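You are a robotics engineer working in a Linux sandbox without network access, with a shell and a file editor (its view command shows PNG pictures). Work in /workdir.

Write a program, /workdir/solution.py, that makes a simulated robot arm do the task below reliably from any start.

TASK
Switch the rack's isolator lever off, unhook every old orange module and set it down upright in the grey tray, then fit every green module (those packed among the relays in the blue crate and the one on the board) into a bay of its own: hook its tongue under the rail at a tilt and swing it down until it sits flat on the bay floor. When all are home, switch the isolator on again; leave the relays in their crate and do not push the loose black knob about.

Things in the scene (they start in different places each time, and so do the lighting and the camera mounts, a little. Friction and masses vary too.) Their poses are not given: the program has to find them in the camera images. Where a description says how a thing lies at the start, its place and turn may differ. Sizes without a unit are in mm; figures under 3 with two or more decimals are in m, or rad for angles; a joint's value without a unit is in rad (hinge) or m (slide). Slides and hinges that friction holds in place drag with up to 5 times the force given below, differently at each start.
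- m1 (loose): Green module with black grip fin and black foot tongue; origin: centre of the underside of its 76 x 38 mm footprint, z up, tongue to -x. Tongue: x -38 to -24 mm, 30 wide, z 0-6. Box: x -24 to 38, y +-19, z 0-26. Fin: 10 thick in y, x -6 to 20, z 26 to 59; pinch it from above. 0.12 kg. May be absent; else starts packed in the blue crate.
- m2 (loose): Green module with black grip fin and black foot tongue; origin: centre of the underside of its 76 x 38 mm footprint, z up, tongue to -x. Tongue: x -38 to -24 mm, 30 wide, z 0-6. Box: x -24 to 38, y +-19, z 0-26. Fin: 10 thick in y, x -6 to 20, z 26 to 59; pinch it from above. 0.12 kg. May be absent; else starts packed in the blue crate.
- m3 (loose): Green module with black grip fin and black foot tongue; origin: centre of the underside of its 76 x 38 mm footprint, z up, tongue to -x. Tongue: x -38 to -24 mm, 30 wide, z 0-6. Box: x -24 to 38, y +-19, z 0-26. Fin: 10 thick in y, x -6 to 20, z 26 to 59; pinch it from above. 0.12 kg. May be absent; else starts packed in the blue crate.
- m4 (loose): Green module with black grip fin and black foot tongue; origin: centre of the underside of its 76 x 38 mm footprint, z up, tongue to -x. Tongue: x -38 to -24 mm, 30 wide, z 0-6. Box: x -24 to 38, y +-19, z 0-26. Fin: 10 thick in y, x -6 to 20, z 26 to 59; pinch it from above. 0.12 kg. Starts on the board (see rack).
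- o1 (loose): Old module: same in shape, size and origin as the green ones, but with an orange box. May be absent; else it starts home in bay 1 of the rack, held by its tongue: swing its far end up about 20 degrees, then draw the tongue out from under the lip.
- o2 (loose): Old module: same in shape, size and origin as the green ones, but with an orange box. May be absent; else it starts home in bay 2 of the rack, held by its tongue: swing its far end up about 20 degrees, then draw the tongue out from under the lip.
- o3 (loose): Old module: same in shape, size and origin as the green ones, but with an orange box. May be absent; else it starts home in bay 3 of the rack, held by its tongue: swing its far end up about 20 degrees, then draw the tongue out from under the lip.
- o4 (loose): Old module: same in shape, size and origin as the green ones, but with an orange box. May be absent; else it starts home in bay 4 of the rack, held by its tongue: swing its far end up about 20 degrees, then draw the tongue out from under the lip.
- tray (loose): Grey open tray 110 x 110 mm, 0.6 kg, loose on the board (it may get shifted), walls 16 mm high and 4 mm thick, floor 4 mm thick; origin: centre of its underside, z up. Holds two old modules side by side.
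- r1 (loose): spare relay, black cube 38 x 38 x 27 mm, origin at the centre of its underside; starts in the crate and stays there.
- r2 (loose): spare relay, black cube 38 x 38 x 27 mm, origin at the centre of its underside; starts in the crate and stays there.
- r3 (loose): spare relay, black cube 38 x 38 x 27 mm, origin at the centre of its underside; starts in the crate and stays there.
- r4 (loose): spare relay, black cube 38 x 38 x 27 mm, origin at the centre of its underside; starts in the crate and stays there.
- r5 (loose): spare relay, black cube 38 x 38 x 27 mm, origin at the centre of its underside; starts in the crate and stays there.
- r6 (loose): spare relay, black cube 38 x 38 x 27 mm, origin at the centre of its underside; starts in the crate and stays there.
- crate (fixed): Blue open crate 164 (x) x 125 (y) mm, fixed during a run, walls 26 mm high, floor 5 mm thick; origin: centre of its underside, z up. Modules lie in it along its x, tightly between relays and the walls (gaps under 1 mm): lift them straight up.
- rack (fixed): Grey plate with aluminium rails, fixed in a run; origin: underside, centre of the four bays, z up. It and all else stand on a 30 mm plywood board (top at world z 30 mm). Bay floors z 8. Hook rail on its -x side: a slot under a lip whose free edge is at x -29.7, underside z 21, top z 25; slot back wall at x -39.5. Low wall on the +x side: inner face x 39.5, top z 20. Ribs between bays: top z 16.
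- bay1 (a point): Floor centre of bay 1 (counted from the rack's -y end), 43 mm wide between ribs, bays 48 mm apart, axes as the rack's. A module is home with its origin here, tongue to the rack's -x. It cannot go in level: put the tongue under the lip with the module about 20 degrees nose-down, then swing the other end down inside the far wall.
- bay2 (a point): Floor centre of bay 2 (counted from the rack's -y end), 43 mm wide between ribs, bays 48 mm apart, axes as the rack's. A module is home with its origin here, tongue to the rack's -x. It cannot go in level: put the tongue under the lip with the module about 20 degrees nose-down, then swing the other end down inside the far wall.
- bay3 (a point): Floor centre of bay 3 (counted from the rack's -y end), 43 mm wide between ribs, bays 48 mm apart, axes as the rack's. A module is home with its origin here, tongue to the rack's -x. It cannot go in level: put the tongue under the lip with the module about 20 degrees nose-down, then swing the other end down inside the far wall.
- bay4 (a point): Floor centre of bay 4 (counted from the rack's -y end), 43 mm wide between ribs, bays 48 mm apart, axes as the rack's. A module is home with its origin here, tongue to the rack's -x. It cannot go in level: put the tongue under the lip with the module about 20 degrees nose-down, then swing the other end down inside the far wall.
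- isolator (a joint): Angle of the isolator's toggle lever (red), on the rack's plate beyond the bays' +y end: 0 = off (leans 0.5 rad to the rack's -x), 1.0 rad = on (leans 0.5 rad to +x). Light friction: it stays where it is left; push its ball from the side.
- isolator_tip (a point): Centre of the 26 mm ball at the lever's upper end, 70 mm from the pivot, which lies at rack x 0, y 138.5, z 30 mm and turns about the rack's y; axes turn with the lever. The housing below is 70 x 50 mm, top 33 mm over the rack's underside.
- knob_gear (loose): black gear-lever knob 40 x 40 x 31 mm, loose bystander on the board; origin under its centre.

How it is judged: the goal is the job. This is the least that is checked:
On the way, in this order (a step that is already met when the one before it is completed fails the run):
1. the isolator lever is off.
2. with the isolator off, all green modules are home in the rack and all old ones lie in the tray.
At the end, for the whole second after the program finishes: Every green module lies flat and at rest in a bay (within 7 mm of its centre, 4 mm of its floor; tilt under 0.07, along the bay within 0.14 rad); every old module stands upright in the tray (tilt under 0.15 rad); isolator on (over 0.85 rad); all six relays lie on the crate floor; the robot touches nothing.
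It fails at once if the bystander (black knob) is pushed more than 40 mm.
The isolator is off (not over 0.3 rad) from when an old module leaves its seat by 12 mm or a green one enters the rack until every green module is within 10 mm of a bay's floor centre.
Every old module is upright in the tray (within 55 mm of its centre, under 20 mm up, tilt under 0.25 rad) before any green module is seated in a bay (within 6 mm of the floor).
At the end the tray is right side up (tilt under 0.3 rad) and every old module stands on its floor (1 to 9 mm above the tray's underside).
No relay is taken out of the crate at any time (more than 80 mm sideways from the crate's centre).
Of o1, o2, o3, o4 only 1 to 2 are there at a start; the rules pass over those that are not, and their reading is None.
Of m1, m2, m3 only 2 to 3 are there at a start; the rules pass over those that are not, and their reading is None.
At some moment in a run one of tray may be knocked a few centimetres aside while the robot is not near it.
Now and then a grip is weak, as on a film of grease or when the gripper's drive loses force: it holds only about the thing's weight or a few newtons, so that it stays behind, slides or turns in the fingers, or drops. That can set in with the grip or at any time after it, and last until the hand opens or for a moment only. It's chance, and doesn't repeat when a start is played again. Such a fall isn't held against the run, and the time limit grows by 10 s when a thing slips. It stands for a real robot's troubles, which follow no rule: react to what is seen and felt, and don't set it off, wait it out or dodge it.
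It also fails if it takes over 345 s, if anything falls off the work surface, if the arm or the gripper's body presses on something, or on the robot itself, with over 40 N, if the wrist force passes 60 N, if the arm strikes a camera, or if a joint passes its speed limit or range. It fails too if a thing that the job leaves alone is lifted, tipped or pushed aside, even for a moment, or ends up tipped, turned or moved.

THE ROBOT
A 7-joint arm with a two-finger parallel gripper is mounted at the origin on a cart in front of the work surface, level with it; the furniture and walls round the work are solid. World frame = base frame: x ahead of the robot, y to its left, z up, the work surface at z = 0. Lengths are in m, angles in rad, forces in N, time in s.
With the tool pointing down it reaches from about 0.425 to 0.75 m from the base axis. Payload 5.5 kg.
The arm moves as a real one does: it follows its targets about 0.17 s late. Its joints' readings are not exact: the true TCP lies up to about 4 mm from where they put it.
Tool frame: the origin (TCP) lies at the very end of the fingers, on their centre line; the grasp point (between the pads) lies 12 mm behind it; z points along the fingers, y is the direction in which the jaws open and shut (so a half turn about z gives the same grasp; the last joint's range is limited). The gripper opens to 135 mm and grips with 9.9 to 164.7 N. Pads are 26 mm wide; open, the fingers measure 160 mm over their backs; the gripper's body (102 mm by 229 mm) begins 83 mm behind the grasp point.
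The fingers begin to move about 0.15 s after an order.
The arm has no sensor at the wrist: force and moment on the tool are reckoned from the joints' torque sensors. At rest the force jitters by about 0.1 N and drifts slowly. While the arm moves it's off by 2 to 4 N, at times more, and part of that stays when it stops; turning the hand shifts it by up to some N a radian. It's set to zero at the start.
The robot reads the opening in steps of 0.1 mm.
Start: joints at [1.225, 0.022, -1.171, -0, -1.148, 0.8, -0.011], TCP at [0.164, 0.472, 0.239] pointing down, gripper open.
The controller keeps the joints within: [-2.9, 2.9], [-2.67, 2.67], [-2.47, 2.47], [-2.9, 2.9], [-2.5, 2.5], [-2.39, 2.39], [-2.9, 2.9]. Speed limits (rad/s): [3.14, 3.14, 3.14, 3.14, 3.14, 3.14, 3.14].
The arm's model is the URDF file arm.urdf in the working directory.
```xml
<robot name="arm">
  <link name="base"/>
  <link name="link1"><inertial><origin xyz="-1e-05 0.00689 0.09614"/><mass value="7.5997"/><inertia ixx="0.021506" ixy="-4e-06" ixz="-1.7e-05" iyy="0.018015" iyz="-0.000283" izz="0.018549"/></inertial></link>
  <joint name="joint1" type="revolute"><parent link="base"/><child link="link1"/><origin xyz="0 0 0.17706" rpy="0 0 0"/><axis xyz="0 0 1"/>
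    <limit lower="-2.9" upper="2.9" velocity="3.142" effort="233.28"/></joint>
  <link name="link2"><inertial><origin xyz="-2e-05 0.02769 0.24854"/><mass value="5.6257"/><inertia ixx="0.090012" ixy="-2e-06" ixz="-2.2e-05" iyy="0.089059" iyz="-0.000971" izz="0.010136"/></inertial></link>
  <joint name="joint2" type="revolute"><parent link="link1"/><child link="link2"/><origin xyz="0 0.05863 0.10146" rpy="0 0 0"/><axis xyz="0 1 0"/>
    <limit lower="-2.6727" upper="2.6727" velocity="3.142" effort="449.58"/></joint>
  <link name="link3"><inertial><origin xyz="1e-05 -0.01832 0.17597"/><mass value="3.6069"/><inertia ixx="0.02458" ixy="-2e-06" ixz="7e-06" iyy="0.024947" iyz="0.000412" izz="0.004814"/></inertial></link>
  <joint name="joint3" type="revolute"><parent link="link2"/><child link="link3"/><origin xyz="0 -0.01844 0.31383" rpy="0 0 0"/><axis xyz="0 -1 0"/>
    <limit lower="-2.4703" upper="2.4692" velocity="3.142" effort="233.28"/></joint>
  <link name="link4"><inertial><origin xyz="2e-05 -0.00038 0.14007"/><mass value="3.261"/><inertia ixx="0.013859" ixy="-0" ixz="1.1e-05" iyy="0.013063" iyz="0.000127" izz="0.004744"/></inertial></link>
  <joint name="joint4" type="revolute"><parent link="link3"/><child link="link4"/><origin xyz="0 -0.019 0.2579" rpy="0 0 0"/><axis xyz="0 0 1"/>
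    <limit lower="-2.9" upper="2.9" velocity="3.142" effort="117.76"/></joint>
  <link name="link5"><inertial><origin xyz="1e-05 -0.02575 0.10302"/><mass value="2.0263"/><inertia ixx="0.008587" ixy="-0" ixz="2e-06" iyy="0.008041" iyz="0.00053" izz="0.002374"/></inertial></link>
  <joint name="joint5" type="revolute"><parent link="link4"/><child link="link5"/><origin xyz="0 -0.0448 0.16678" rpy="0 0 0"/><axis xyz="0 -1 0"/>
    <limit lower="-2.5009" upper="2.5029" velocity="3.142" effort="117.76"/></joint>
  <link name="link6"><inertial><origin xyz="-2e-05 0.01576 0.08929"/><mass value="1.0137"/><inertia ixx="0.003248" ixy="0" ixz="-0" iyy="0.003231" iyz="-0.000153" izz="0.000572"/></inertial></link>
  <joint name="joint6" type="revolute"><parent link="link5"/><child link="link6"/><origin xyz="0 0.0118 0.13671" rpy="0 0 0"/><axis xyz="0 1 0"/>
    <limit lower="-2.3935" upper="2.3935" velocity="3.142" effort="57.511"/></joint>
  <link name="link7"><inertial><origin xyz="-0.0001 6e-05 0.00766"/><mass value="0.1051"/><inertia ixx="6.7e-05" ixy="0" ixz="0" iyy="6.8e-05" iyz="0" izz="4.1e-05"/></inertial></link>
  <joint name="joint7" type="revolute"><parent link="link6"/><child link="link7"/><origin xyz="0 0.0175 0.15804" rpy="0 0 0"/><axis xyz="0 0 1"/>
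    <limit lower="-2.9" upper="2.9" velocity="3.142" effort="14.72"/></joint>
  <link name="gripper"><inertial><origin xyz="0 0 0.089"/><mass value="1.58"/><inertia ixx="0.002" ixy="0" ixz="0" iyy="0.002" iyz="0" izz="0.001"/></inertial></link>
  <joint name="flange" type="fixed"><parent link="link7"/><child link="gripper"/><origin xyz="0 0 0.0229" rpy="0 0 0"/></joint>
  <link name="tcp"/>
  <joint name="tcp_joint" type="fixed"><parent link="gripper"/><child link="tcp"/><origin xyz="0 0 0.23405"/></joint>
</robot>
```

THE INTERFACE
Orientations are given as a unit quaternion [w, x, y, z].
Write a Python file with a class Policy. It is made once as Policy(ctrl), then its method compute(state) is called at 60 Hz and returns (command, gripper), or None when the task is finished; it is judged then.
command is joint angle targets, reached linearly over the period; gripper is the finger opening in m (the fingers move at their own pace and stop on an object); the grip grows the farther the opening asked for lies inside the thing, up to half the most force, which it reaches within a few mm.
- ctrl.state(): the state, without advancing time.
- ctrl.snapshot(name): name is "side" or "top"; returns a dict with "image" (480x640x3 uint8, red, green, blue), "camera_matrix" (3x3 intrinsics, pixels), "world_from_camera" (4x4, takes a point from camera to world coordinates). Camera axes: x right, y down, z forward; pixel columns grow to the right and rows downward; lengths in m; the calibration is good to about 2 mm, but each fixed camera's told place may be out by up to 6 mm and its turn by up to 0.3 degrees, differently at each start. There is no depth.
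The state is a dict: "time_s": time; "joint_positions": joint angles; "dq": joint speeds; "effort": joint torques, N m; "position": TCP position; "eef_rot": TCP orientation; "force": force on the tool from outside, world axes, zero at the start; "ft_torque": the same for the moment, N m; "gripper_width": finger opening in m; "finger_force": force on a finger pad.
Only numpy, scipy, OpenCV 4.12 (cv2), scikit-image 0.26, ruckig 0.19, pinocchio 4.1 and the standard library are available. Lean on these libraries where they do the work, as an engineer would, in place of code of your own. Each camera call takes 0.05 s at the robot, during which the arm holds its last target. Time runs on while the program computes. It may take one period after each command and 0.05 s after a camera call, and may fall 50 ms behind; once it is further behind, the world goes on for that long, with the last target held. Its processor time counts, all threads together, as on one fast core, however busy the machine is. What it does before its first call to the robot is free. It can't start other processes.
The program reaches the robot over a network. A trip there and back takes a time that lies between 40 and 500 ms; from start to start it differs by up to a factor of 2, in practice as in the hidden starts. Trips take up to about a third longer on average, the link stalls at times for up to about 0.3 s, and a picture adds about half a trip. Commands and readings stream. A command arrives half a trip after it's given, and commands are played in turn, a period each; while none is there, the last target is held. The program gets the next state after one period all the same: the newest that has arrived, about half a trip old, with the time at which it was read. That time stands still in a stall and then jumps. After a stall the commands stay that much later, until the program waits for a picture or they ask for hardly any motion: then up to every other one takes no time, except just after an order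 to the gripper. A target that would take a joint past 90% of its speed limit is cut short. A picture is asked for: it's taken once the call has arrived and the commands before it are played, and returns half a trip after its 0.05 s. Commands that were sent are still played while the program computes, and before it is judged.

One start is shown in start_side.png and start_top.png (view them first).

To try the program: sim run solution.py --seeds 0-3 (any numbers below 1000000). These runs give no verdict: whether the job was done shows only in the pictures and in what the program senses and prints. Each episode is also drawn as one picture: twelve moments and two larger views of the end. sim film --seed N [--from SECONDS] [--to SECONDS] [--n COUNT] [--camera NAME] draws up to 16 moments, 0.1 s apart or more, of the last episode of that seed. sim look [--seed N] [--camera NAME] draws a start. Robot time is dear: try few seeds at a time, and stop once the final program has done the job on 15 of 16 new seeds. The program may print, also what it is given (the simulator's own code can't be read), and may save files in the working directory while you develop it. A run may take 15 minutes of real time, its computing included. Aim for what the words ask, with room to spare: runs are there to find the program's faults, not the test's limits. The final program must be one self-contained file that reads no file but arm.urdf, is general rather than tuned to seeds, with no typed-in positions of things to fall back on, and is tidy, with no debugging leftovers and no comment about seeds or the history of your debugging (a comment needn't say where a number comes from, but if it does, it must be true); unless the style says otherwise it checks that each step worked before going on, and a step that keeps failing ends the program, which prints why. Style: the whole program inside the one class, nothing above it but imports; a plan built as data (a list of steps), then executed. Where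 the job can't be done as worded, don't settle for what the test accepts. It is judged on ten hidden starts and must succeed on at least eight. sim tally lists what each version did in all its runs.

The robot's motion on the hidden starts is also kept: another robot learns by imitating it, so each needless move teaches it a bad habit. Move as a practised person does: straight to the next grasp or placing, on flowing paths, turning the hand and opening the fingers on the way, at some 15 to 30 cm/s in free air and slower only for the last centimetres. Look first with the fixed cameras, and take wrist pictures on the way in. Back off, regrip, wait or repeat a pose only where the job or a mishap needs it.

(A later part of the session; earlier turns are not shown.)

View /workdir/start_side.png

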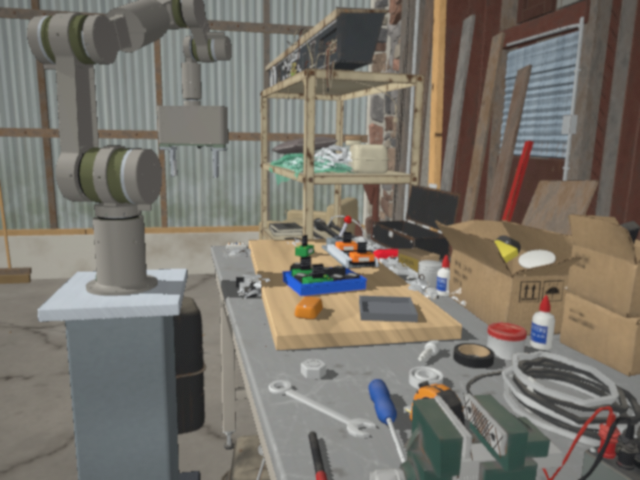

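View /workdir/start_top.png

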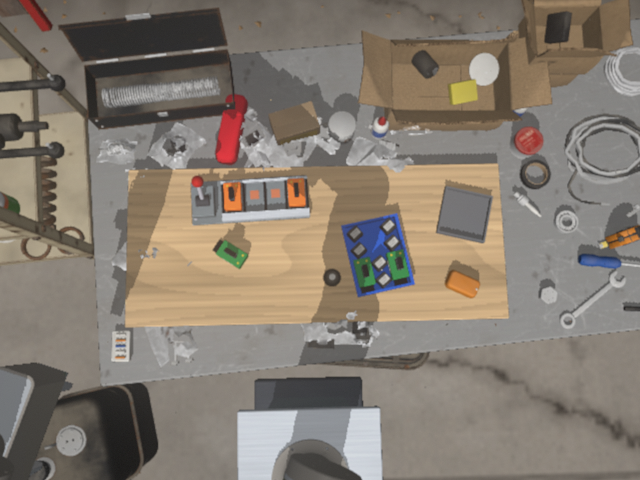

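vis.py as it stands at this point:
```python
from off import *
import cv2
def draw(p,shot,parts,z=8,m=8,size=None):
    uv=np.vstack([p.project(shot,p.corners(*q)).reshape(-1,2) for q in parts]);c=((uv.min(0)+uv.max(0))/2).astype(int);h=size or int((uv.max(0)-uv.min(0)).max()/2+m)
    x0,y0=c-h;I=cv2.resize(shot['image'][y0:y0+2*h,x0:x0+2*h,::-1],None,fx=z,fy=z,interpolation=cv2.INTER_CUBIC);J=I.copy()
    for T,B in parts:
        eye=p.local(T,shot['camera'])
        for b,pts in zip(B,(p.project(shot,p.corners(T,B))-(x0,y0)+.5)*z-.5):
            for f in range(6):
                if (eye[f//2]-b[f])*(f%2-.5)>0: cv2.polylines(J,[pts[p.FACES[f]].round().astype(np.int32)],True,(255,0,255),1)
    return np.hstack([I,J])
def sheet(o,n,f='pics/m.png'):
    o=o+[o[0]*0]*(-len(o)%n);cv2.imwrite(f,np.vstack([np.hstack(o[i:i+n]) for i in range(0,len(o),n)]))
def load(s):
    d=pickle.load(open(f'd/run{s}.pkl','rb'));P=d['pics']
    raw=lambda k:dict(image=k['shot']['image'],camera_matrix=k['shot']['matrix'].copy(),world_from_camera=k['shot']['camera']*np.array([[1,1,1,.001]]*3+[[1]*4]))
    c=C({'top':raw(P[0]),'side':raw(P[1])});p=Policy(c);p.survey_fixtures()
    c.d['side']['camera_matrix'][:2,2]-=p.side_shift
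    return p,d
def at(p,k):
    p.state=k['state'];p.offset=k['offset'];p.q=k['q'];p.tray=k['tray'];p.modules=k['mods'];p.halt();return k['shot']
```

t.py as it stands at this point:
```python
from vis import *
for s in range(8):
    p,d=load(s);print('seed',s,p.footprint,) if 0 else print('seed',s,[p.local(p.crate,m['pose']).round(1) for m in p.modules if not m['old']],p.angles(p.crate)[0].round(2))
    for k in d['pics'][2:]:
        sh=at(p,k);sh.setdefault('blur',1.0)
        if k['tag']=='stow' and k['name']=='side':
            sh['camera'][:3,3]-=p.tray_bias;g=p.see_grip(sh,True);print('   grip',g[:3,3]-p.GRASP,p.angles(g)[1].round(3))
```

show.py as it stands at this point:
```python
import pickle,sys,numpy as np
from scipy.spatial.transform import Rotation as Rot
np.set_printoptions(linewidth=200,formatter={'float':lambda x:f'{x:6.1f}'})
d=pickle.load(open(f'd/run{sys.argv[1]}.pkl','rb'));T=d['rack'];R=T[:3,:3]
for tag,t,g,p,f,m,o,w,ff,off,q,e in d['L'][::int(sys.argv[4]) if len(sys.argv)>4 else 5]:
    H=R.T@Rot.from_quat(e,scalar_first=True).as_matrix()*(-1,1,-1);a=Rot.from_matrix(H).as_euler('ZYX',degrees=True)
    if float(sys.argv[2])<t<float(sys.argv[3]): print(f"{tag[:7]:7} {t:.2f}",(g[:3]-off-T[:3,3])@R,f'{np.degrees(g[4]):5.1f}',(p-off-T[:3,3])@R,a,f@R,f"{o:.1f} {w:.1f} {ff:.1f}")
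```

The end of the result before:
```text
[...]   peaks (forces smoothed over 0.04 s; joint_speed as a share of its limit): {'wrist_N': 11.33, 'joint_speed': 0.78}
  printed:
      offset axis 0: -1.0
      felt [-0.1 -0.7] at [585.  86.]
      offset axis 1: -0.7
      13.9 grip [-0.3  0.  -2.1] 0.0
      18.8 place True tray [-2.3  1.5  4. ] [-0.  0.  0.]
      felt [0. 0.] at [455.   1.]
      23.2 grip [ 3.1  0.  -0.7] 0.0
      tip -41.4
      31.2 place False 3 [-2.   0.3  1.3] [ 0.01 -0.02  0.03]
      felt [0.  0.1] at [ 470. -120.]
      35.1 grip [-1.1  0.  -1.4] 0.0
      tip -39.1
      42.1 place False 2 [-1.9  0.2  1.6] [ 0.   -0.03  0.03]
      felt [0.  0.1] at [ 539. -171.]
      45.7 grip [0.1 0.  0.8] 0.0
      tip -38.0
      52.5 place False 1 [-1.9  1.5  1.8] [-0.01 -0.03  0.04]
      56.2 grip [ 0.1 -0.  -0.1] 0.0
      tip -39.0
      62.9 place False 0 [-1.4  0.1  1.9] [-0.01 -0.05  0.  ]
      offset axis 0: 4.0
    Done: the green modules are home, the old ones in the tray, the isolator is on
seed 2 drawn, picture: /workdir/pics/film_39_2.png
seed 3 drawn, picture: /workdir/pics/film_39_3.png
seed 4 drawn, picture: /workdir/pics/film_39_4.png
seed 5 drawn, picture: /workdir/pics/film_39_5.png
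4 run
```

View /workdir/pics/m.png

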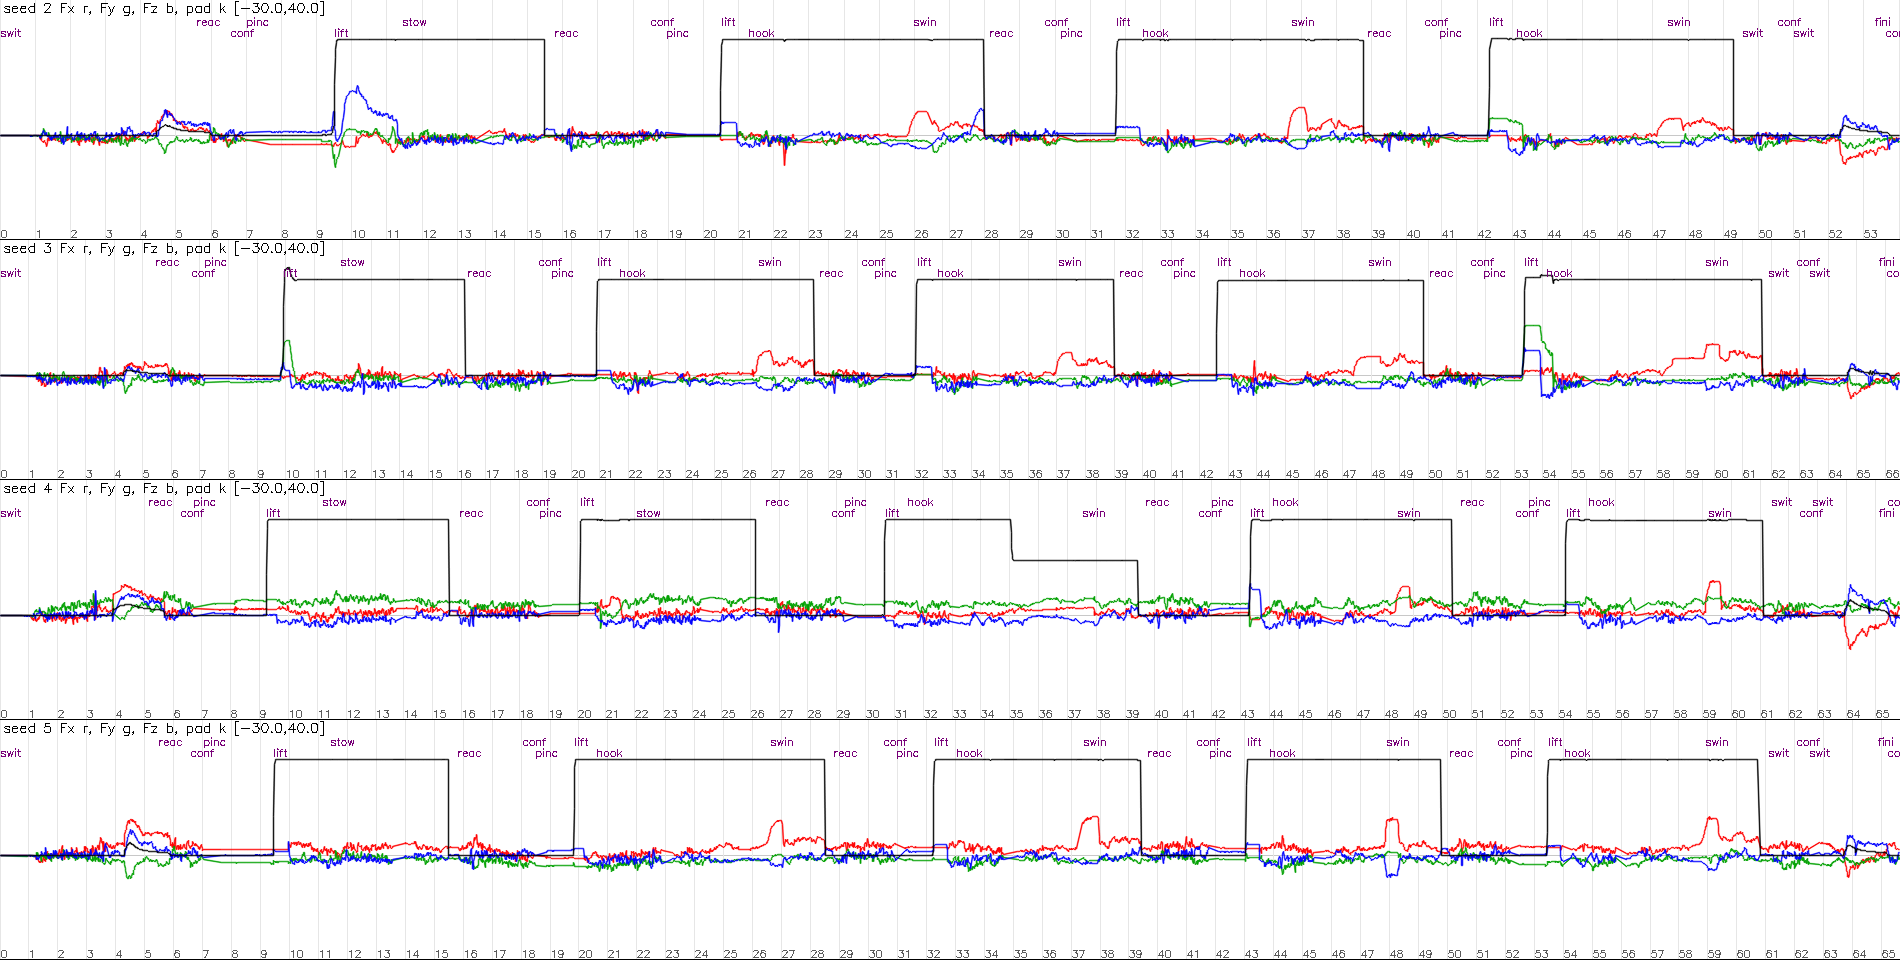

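```bash
cd /workdir; cat > t.py <<'E'
from vis import *
for s in (2,3,4,5):
    p,d=load(s);L=d['L'];print('seed',s,'lever',p.lever.round(3),[p.see_lever(k['shot']).round(2) for k in d['pics'] if k['name']=='side' and k['tag']=='confirm'])
    for i in range(1,len(L)):
        if L[i][0]=='switch' and L[i][8]>0.05 and max(l[8] for l in L[i-20:i])==0:
            for l in L[i-3:i+4]: print('  ',round(l[1],3),(l[3]-L[-1][9]-p.rack[:3,3])@p.rack[:3,:3],round(l[8],2))
E
OMP_NUM_THREADS=1 python t.py
```

```text
seed 2 lever 0.905 [np.float64(0.05), np.float64(0.94)]
   4.392 [ 55.32 141.01  87.48] 0.0
   4.408 [ 54.62 141.09  87.66] 0.0
   4.425 [ 53.94 141.16  87.84] 0.0
   4.442 [ 53.23 141.21  88.01] 0.08
   4.458 [ 52.62 141.31  88.22] 1.48
   4.475 [ 52.12 141.4   88.42] 1.54
   4.492 [ 51.68 141.51  88.65] 1.63
   52.267 [-51.13 138.09  86.26] 0.0
   52.283 [-50.42 138.08  86.51] 0.0
   52.308 [-49.3  138.08  86.9 ] 0.0
   52.325 [-48.7  138.07  87.13] 1.55
   52.342 [-48.26 138.06  87.31] 1.92
   52.367 [-47.71 138.09  87.61] 2.06
   52.383 [-47.3  138.1   87.78] 2.27
seed 3 lever 0.915 [np.float64(0.06), np.float64(0.94)]
   4.283 [ 55.79 133.53  85.98] 0.0
   4.3 [ 55.16 133.47  86.15] 0.0
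   4.317 [ 54.5  133.49  86.29] 0.0
   4.333 [ 53.94 133.52  86.48] 0.96
   4.35 [ 53.45 133.6   86.7 ] 1.4
   4.367 [ 53.01 133.68  86.97] 1.38
   4.383 [ 52.56 133.78  87.28] 1.38
   64.608 [-57.69 138.84  83.9 ] 0.0
   64.642 [-56.37 138.75  84.38] 0.0
   64.658 [-55.69 138.72  84.63] 0.0
   64.675 [-55.04 138.68  84.9 ] 0.8
   64.683 [-54.76 138.67  85.01] 1.13
   64.7 [-54.25 138.62  85.27] 1.45
   64.717 [-53.75 138.56  85.53] 1.59
seed 4 lever 0.91 [np.float64(0.05), np.float64(0.93)]
   63.867 [-57.48 138.38  83.85] 0.0
   63.892 [-56.47 138.34  84.19] 0.0
   63.917 [-55.45 138.32  84.57] 0.0
   63.933 [-54.85 138.26  84.8 ] 1.72
   63.95 [-54.41 138.23  85.02] 2.23
   63.967 [-54.08 138.22  85.23] 2.33
   63.983 [-53.77 138.25  85.45] 2.42
seed 5 lever 0.97 [np.float64(0.02), np.float64(0.94)]
   4.267 [ 59.4 137.8  84.5] 0.0
   4.283 [ 58.72 137.85  84.66] 0.0
   4.3 [ 58.01 137.95  84.85] 0.0
   4.317 [ 57.4  138.05  85.05] 1.58
   4.333 [ 56.92 138.15  85.3 ] 2.24
   4.35 [ 56.51 138.28  85.62] 2.24
   4.367 [ 56.03 138.34  85.94] 2.56
   63.65 [-57.13 138.74  84.05] 0.0
   63.667 [-56.48 138.67  84.27] 0.0
   63.683 [-55.89 138.61  84.48] 0.0
   63.7 [-55.27 138.55  84.7 ] 0.14
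   63.717 [-54.76 138.44  84.93] 1.2
   63.725 [-54.53 138.43  85.03] 1.33
   63.742 [-54.16 138.42  85.24] 1.55
```

```bash
cd /workdir; cat > t.py <<'E'
from vis import *
for s in (2,3,4,5):
    p,d=load(s);r=[]
    for k in d['pics']:
        if k['name']=='side':
            try: r.append((k['tag'],round(k['state']['time_s']),float(p.see_lever(k['shot']).round(2))))
            except Exception: pass
    print(r)
E
OMP_NUM_THREADS=1 python t.py; python show.py 4 2.7 4.4 3; python show.py 2 49.5 52.5 6
```

```text
[('start', 1, 0.91), ('confirm', 7, 0.05), ('stow', 14, 0.07), ('hook', 23, 0.14), ('hook', 34, 0.14), ('hook', 45, 0.15), ('confirm', 54, 0.94)]
[('start', 1, 0.92), ('confirm', 8, 0.06), ('hook', 23, 0.04), ('hook', 35, 0.04), ('hook', 45, 0.06), ('hook', 56, 0.06), ('confirm', 67, 0.94)]
[('start', 0, 0.91), ('confirm', 7, 0.05), ('stow', 14, -0.0), ('stow', 25, -0.0), ('hook', 33, 0.03), ('hook', 46, 0.04), ('hook', 57, 0.05), ('confirm', 66, 0.93)]
[('start', 1, 0.97), ('confirm', 7, 0.02), ('stow', 14, 0.02), ('hook', 23, 0.02), ('hook', 35, 0.02), ('hook', 46, 0.03), ('hook', 56, 0.03), ('confirm', 66, 0.94)]
switch  2.77 [  50.9  141.0  129.9]   0.0 [ -55.1  156.8  150.3] [  20.0   -0.6    0.3] [  -0.9    3.0    0.3] 1.0 23.7 0.0
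switch  2.80 [  60.9  139.8  126.5]   0.0 [ -45.7  156.0  149.0] [  18.6   -0.6    0.3] [   0.4    3.5    0.7] 1.0 21.3 0.0
switch  2.87 [  67.5  139.0  122.0]   0.0 [ -26.7  154.3  146.5] [  15.8   -0.7    0.3] [  -0.3    3.5    1.1] 1.0 16.6 0.0
switch  2.92 [  70.5  138.6  116.2]   0.0 [ -12.5  153.0  144.6] [  13.7   -0.7    0.4] [  -0.8    3.6   -1.1] 1.0 13.1 0.0
switch  2.95 [  71.1  138.5  109.6]   0.0 [  -3.0  152.1  143.4] [  12.3   -0.7    0.4] [  -0.3    2.9    0.3] 1.0 10.8 0.0
switch  3.01 [  70.6  138.5  102.8]  -0.0 [  13.7  150.7  141.4] [   9.8   -0.8    0.4] [  -0.9    2.3    0.6] 1.0 6.6 0.0
switch  3.07 [  69.8  138.5   96.4]  -0.0 [  30.3  149.4  139.5] [   7.4   -0.8    0.5] [   0.6    3.9    0.1] 1.0 3.0 0.0
switch  3.11 [  68.9  138.5   91.1]  -0.0 [  41.5  148.6  137.8] [   5.8   -0.8    0.5] [   0.1    3.9    1.3] 1.0 1.8 0.0
switch  3.17 [  67.7  138.5   87.6]  -0.0 [  54.9  147.1  134.4] [   3.8   -0.8    0.5] [   2.0    4.7    0.6] 1.0 1.3 0.0
switch  3.22 [  66.2  138.5   85.9]  -0.0 [  63.1  145.5  129.7] [   2.5   -0.8    0.5] [   2.8    4.1    2.1] 1.0 1.0 0.0
switch  3.27 [  64.6  138.5   85.3]  -0.0 [  67.5  143.5  124.1] [   1.6   -0.7    0.5] [   3.8    3.8    1.1] 1.0 1.0 0.0
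switch  3.32 [  62.8  138.5   85.2]   0.0 [  67.8  141.3  118.8] [   1.0   -0.4    0.3] [   3.2    4.2    7.8] 1.0 1.0 0.0
switch  3.36 [  61.1  138.5   85.2]   0.0 [  68.0  141.3  112.0] [   0.8   -0.2    0.1] [   1.2    3.1    0.5] 1.0 1.0 0.0
switch  3.42 [  59.4  138.5   85.2]   0.0 [  68.8  141.9  103.2] [   0.5   -0.1    0.1] [   3.0    3.5   -0.1] 1.0 1.0 0.0
switch  3.47 [  57.6  138.5   85.2]   0.0 [  68.7  141.8   97.2] [   0.4   -0.1    0.1] [   2.4    4.7    0.4] 1.0 1.0 0.0
switch  3.52 [  55.9  138.5   85.3]   0.0 [  67.9  141.3   92.6] [   0.3   -0.0    0.0] [   1.7    4.5    0.4] 1.0 1.0 0.0
switch  3.56 [  54.1  138.5   85.6]   0.0 [  67.0  140.6   89.8] [   0.2   -0.0    0.0] [   1.7    4.5    0.3] 1.0 1.0 0.0
switch  3.61 [  52.2  138.5   86.0]   0.0 [  65.8  139.8   87.4] [   0.2    0.0   -0.0] [   2.3    4.7    0.5] 1.0 1.0 0.0
switch  3.67 [  50.3  138.5   86.6]   0.0 [  64.3  138.7   85.8] [   0.1    0.1   -0.1] [   2.2    5.6    0.2] 1.0 1.0 0.0
switch  3.72 [  48.3  138.5   87.3]   0.0 [  63.1  137.8   85.0] [  -0.0    0.1   -0.1] [   1.6    4.3    0.4] 1.0 1.0 0.0
switch  3.76 [  46.2  138.5   87.9]   0.0 [  62.0  137.1   84.6] [  -0.1    0.1   -0.1] [   0.9    5.3    0.4] 1.0 1.0 0.0
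switch  3.82 [  44.2  138.5   88.5]   0.0 [  60.5  136.0   84.3] [  -0.2    0.2   -0.1] [   1.3    4.3    1.2] 1.0 1.0 0.0
switch  3.87 [  42.1  138.5   89.0]   0.0 [  59.0  135.6   84.3] [  -0.2    0.2   -0.1] [   1.6    4.7    0.2] 1.0 1.0 0.0
switch  3.91 [  36.2  138.5   89.5]   0.0 [  53.8  135.7   84.4] [  -0.2    0.1   -0.1] [   2.4    4.6   -1.8] 1.0 1.0 1.1
switch  3.95 [  34.3  138.5   89.9]   0.0 [  52.8  136.0   84.9] [  -0.2    0.1   -0.0] [   6.4    0.8    0.6] 1.0 1.0 2.1
switch  3.97 [  32.5  138.5   90.2]   0.0 [  52.3  136.2   85.2] [  -0.2    0.0   -0.0] [   6.8    0.4    0.6] 1.0 0.9 2.1
switch  3.97 [  31.1  138.5   90.5]   0.0 [  52.3  136.2   85.2] [  -0.2    0.0   -0.0] [   6.8    0.4    0.6] 1.0 0.9 2.1
switch  3.97 [  29.8  138.5   90.7]   0.0 [  52.3  136.2   85.2] [  -0.2    0.0   -0.0] [   6.8    0.4    0.6] 1.0 0.9 2.1
switch  3.97 [  28.4  138.5   90.9]   0.0 [  52.3  136.2   85.2] [  -0.2    0.0   -0.0] [   6.8    0.4    0.6] 1.0 0.9 2.1
switch  4.21 [  26.6  138.5   90.9]   0.0 [  43.9  136.8   89.1] [  -0.2   -0.1    0.1] [   8.8   -0.7    5.5] 1.0 0.9 3.2
switch  4.26 [  24.6  138.5   90.9]   0.0 [  42.6  136.9   89.6] [  -0.2   -0.1    0.1] [   9.0   -0.6    5.2] 1.0 1.0 3.2
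switch  4.31 [  22.5  138.5   90.8]   0.0 [  41.8  136.9   89.9] [  -0.2   -0.1    0.1] [   9.2   -1.0    5.9] 1.0 1.0 3.3
switch  4.37 [  20.4  138.5   90.7]   0.0 [  41.0  137.0   90.1] [  -0.2   -0.2    0.1] [   9.7    0.2    6.1] 1.0 1.0 3.5
switch  49.53 [   5.1  -72.0   70.3]   0.0 [   4.5  -72.1   43.3] [   0.0    0.0   -0.0] [  -1.4   -1.0   -0.8] 25.4 25.7 0.0
switch  49.64 [   4.1  -70.0   82.6]   0.0 [   4.8  -72.1   46.3] [  -0.0    0.0   -0.0] [  -1.1   -0.9   -1.0] 21.5 26.0 0.0
switch  49.74 [  -1.3  -58.3   90.0]   0.0 [   4.5  -72.2   52.4] [  -0.0    0.1   -0.0] [  -1.6   -1.2   -2.1] 17.7 26.0 0.0
switch  49.84 [ -11.7  -35.9   91.2]   0.0 [   4.5  -72.1   61.8] [  -0.0    0.1   -0.0] [  -1.0   -0.4   -1.8] 13.8 26.0 0.0
switch  49.94 [ -23.4  -10.5   90.7]   0.0 [   4.4  -71.5   73.8] [   0.0    0.1   -0.0] [   0.1   -3.0   -0.2] 10.0 24.8 0.0
switch  50.04 [ -35.2   15.0   90.1]   0.0 [   0.1  -64.9   82.2] [  -0.1    0.2   -0.0] [  -2.4   -4.5   -2.5] 6.1 21.3 0.0
switch  50.11 [ -47.0   40.5   89.6]   0.0 [  -2.0  -54.9   87.6] [  -0.1   -0.1    0.0] [   0.6   -3.3    0.8] 2.3 18.8 0.0
switch  50.23 [ -58.6   65.8   89.0]   0.0 [  -9.6  -30.3   92.5] [  -0.1   -0.5    0.1] [   1.0   -2.5    0.6] 1.0 14.3 0.0
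switch  50.32 [ -67.4   88.5   88.2]   0.0 [ -19.6   -8.3   93.3] [  -0.0   -0.5    0.1] [  -0.8   -1.9    1.0] 1.0 10.9 0.0
switch  50.41 [ -70.1  105.6   86.7]   0.0 [ -30.5   14.5   93.4] [  -0.0   -0.4    0.1] [  -1.2   -1.7   -0.1] 1.0 7.3 0.0
confirm 50.54 [ -69.3  119.4   85.0]  -0.0 [ -46.7   47.9   93.1] [  -0.0   -0.3    0.1] [  -1.0   -1.4    0.2] 1.0 2.3 0.0
confirm 50.61 [ -68.2  131.3   83.4]  -0.0 [ -53.7   64.1   92.5] [  -0.0   -0.2    0.1] [  -1.1   -2.5   -0.2] 1.0 1.3 0.0
confirm 50.73 [ -67.7  137.4   82.6]  -0.0 [ -63.2   88.5   92.4] [   0.0   -0.2    0.1] [  -0.3   -1.5    0.4] 1.0 1.0 0.0
confirm 50.84 [ -67.6  138.5   82.4]  -0.0 [ -68.5  106.9   90.3] [  -0.0   -0.1    0.0] [  -0.9   -1.7   -1.2] 1.0 1.0 0.0
confirm 50.93 [ -67.6  138.5   82.4]  -0.0 [ -70.0  118.9   87.6] [  -0.0    0.1   -0.1] [  -1.1   -1.2    0.3] 1.0 1.0 0.0
switch  51.34 [ -67.5  138.5   82.4]  -0.0 [ -68.1  137.7   82.7] [  -0.0    0.1   -0.1] [  -1.5   -1.0   -1.3] 1.0 1.0 0.0
switch  51.47 [ -66.4  138.5   82.4]  -0.0 [ -67.8  138.1   82.5] [  -0.0    0.1   -0.0] [  -0.7   -1.5   -0.3] 1.0 1.0 0.0
switch  51.56 [ -63.8  138.5   82.4]  -0.0 [ -67.6  138.3   82.4] [  -0.0    0.0   -0.0] [  -0.4   -1.4   -0.5] 1.0 1.0 0.0
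switch  51.67 [ -60.3  138.5   82.8]  -0.0 [ -67.6  138.3   82.3] [  -0.0    0.0   -0.0] [  -0.7   -1.7   -0.2] 1.0 1.0 0.0
switch  51.77 [ -56.4  138.5   84.1]  -0.0 [ -66.9  138.6   82.4] [  -0.0    0.0   -0.0] [  -1.8   -1.9   -0.6] 1.0 1.0 0.0
switch  51.84 [ -52.1  138.5   85.9]   0.0 [ -65.6  139.0   82.5] [   0.0   -0.0   -0.0] [  -2.1   -1.0   -1.0] 1.0 1.0 0.0
switch  51.95 [ -47.7  138.5   87.5]   0.0 [ -62.1  139.2   82.7] [   0.1   -0.1    0.0] [  -1.7   -0.9    0.2] 1.0 1.0 0.0
switch  52.07 [ -43.2  138.5   88.8]   0.0 [ -58.2  138.9   83.5] [   0.0   -0.1    0.0] [  -1.0   -0.1   -0.1] 1.0 1.0 0.0
switch  52.16 [ -38.7  138.5   89.8]   0.0 [ -55.7  138.2   84.5] [   0.0    0.0   -0.0] [  -0.6    0.2    0.1] 1.0 1.0 0.0
switch  52.25 [ -34.0  138.5   90.5]   0.0 [ -51.9  138.1   86.0] [  -0.0    0.0   -0.0] [  -1.4   -0.5    0.5] 1.0 1.0 0.0
switch  52.37 [ -29.4  138.5   90.8]   0.0 [ -47.7  138.1   87.6] [  -0.0    0.1   -0.0] [  -5.9   -1.8    1.3] 1.0 1.0 2.1
switch  52.47 [ -24.7  138.5   90.9]   0.0 [ -44.1  138.2   89.0] [   0.0    0.2   -0.0] [  -8.8   -2.4    6.0] 1.0 1.0 3.2
```

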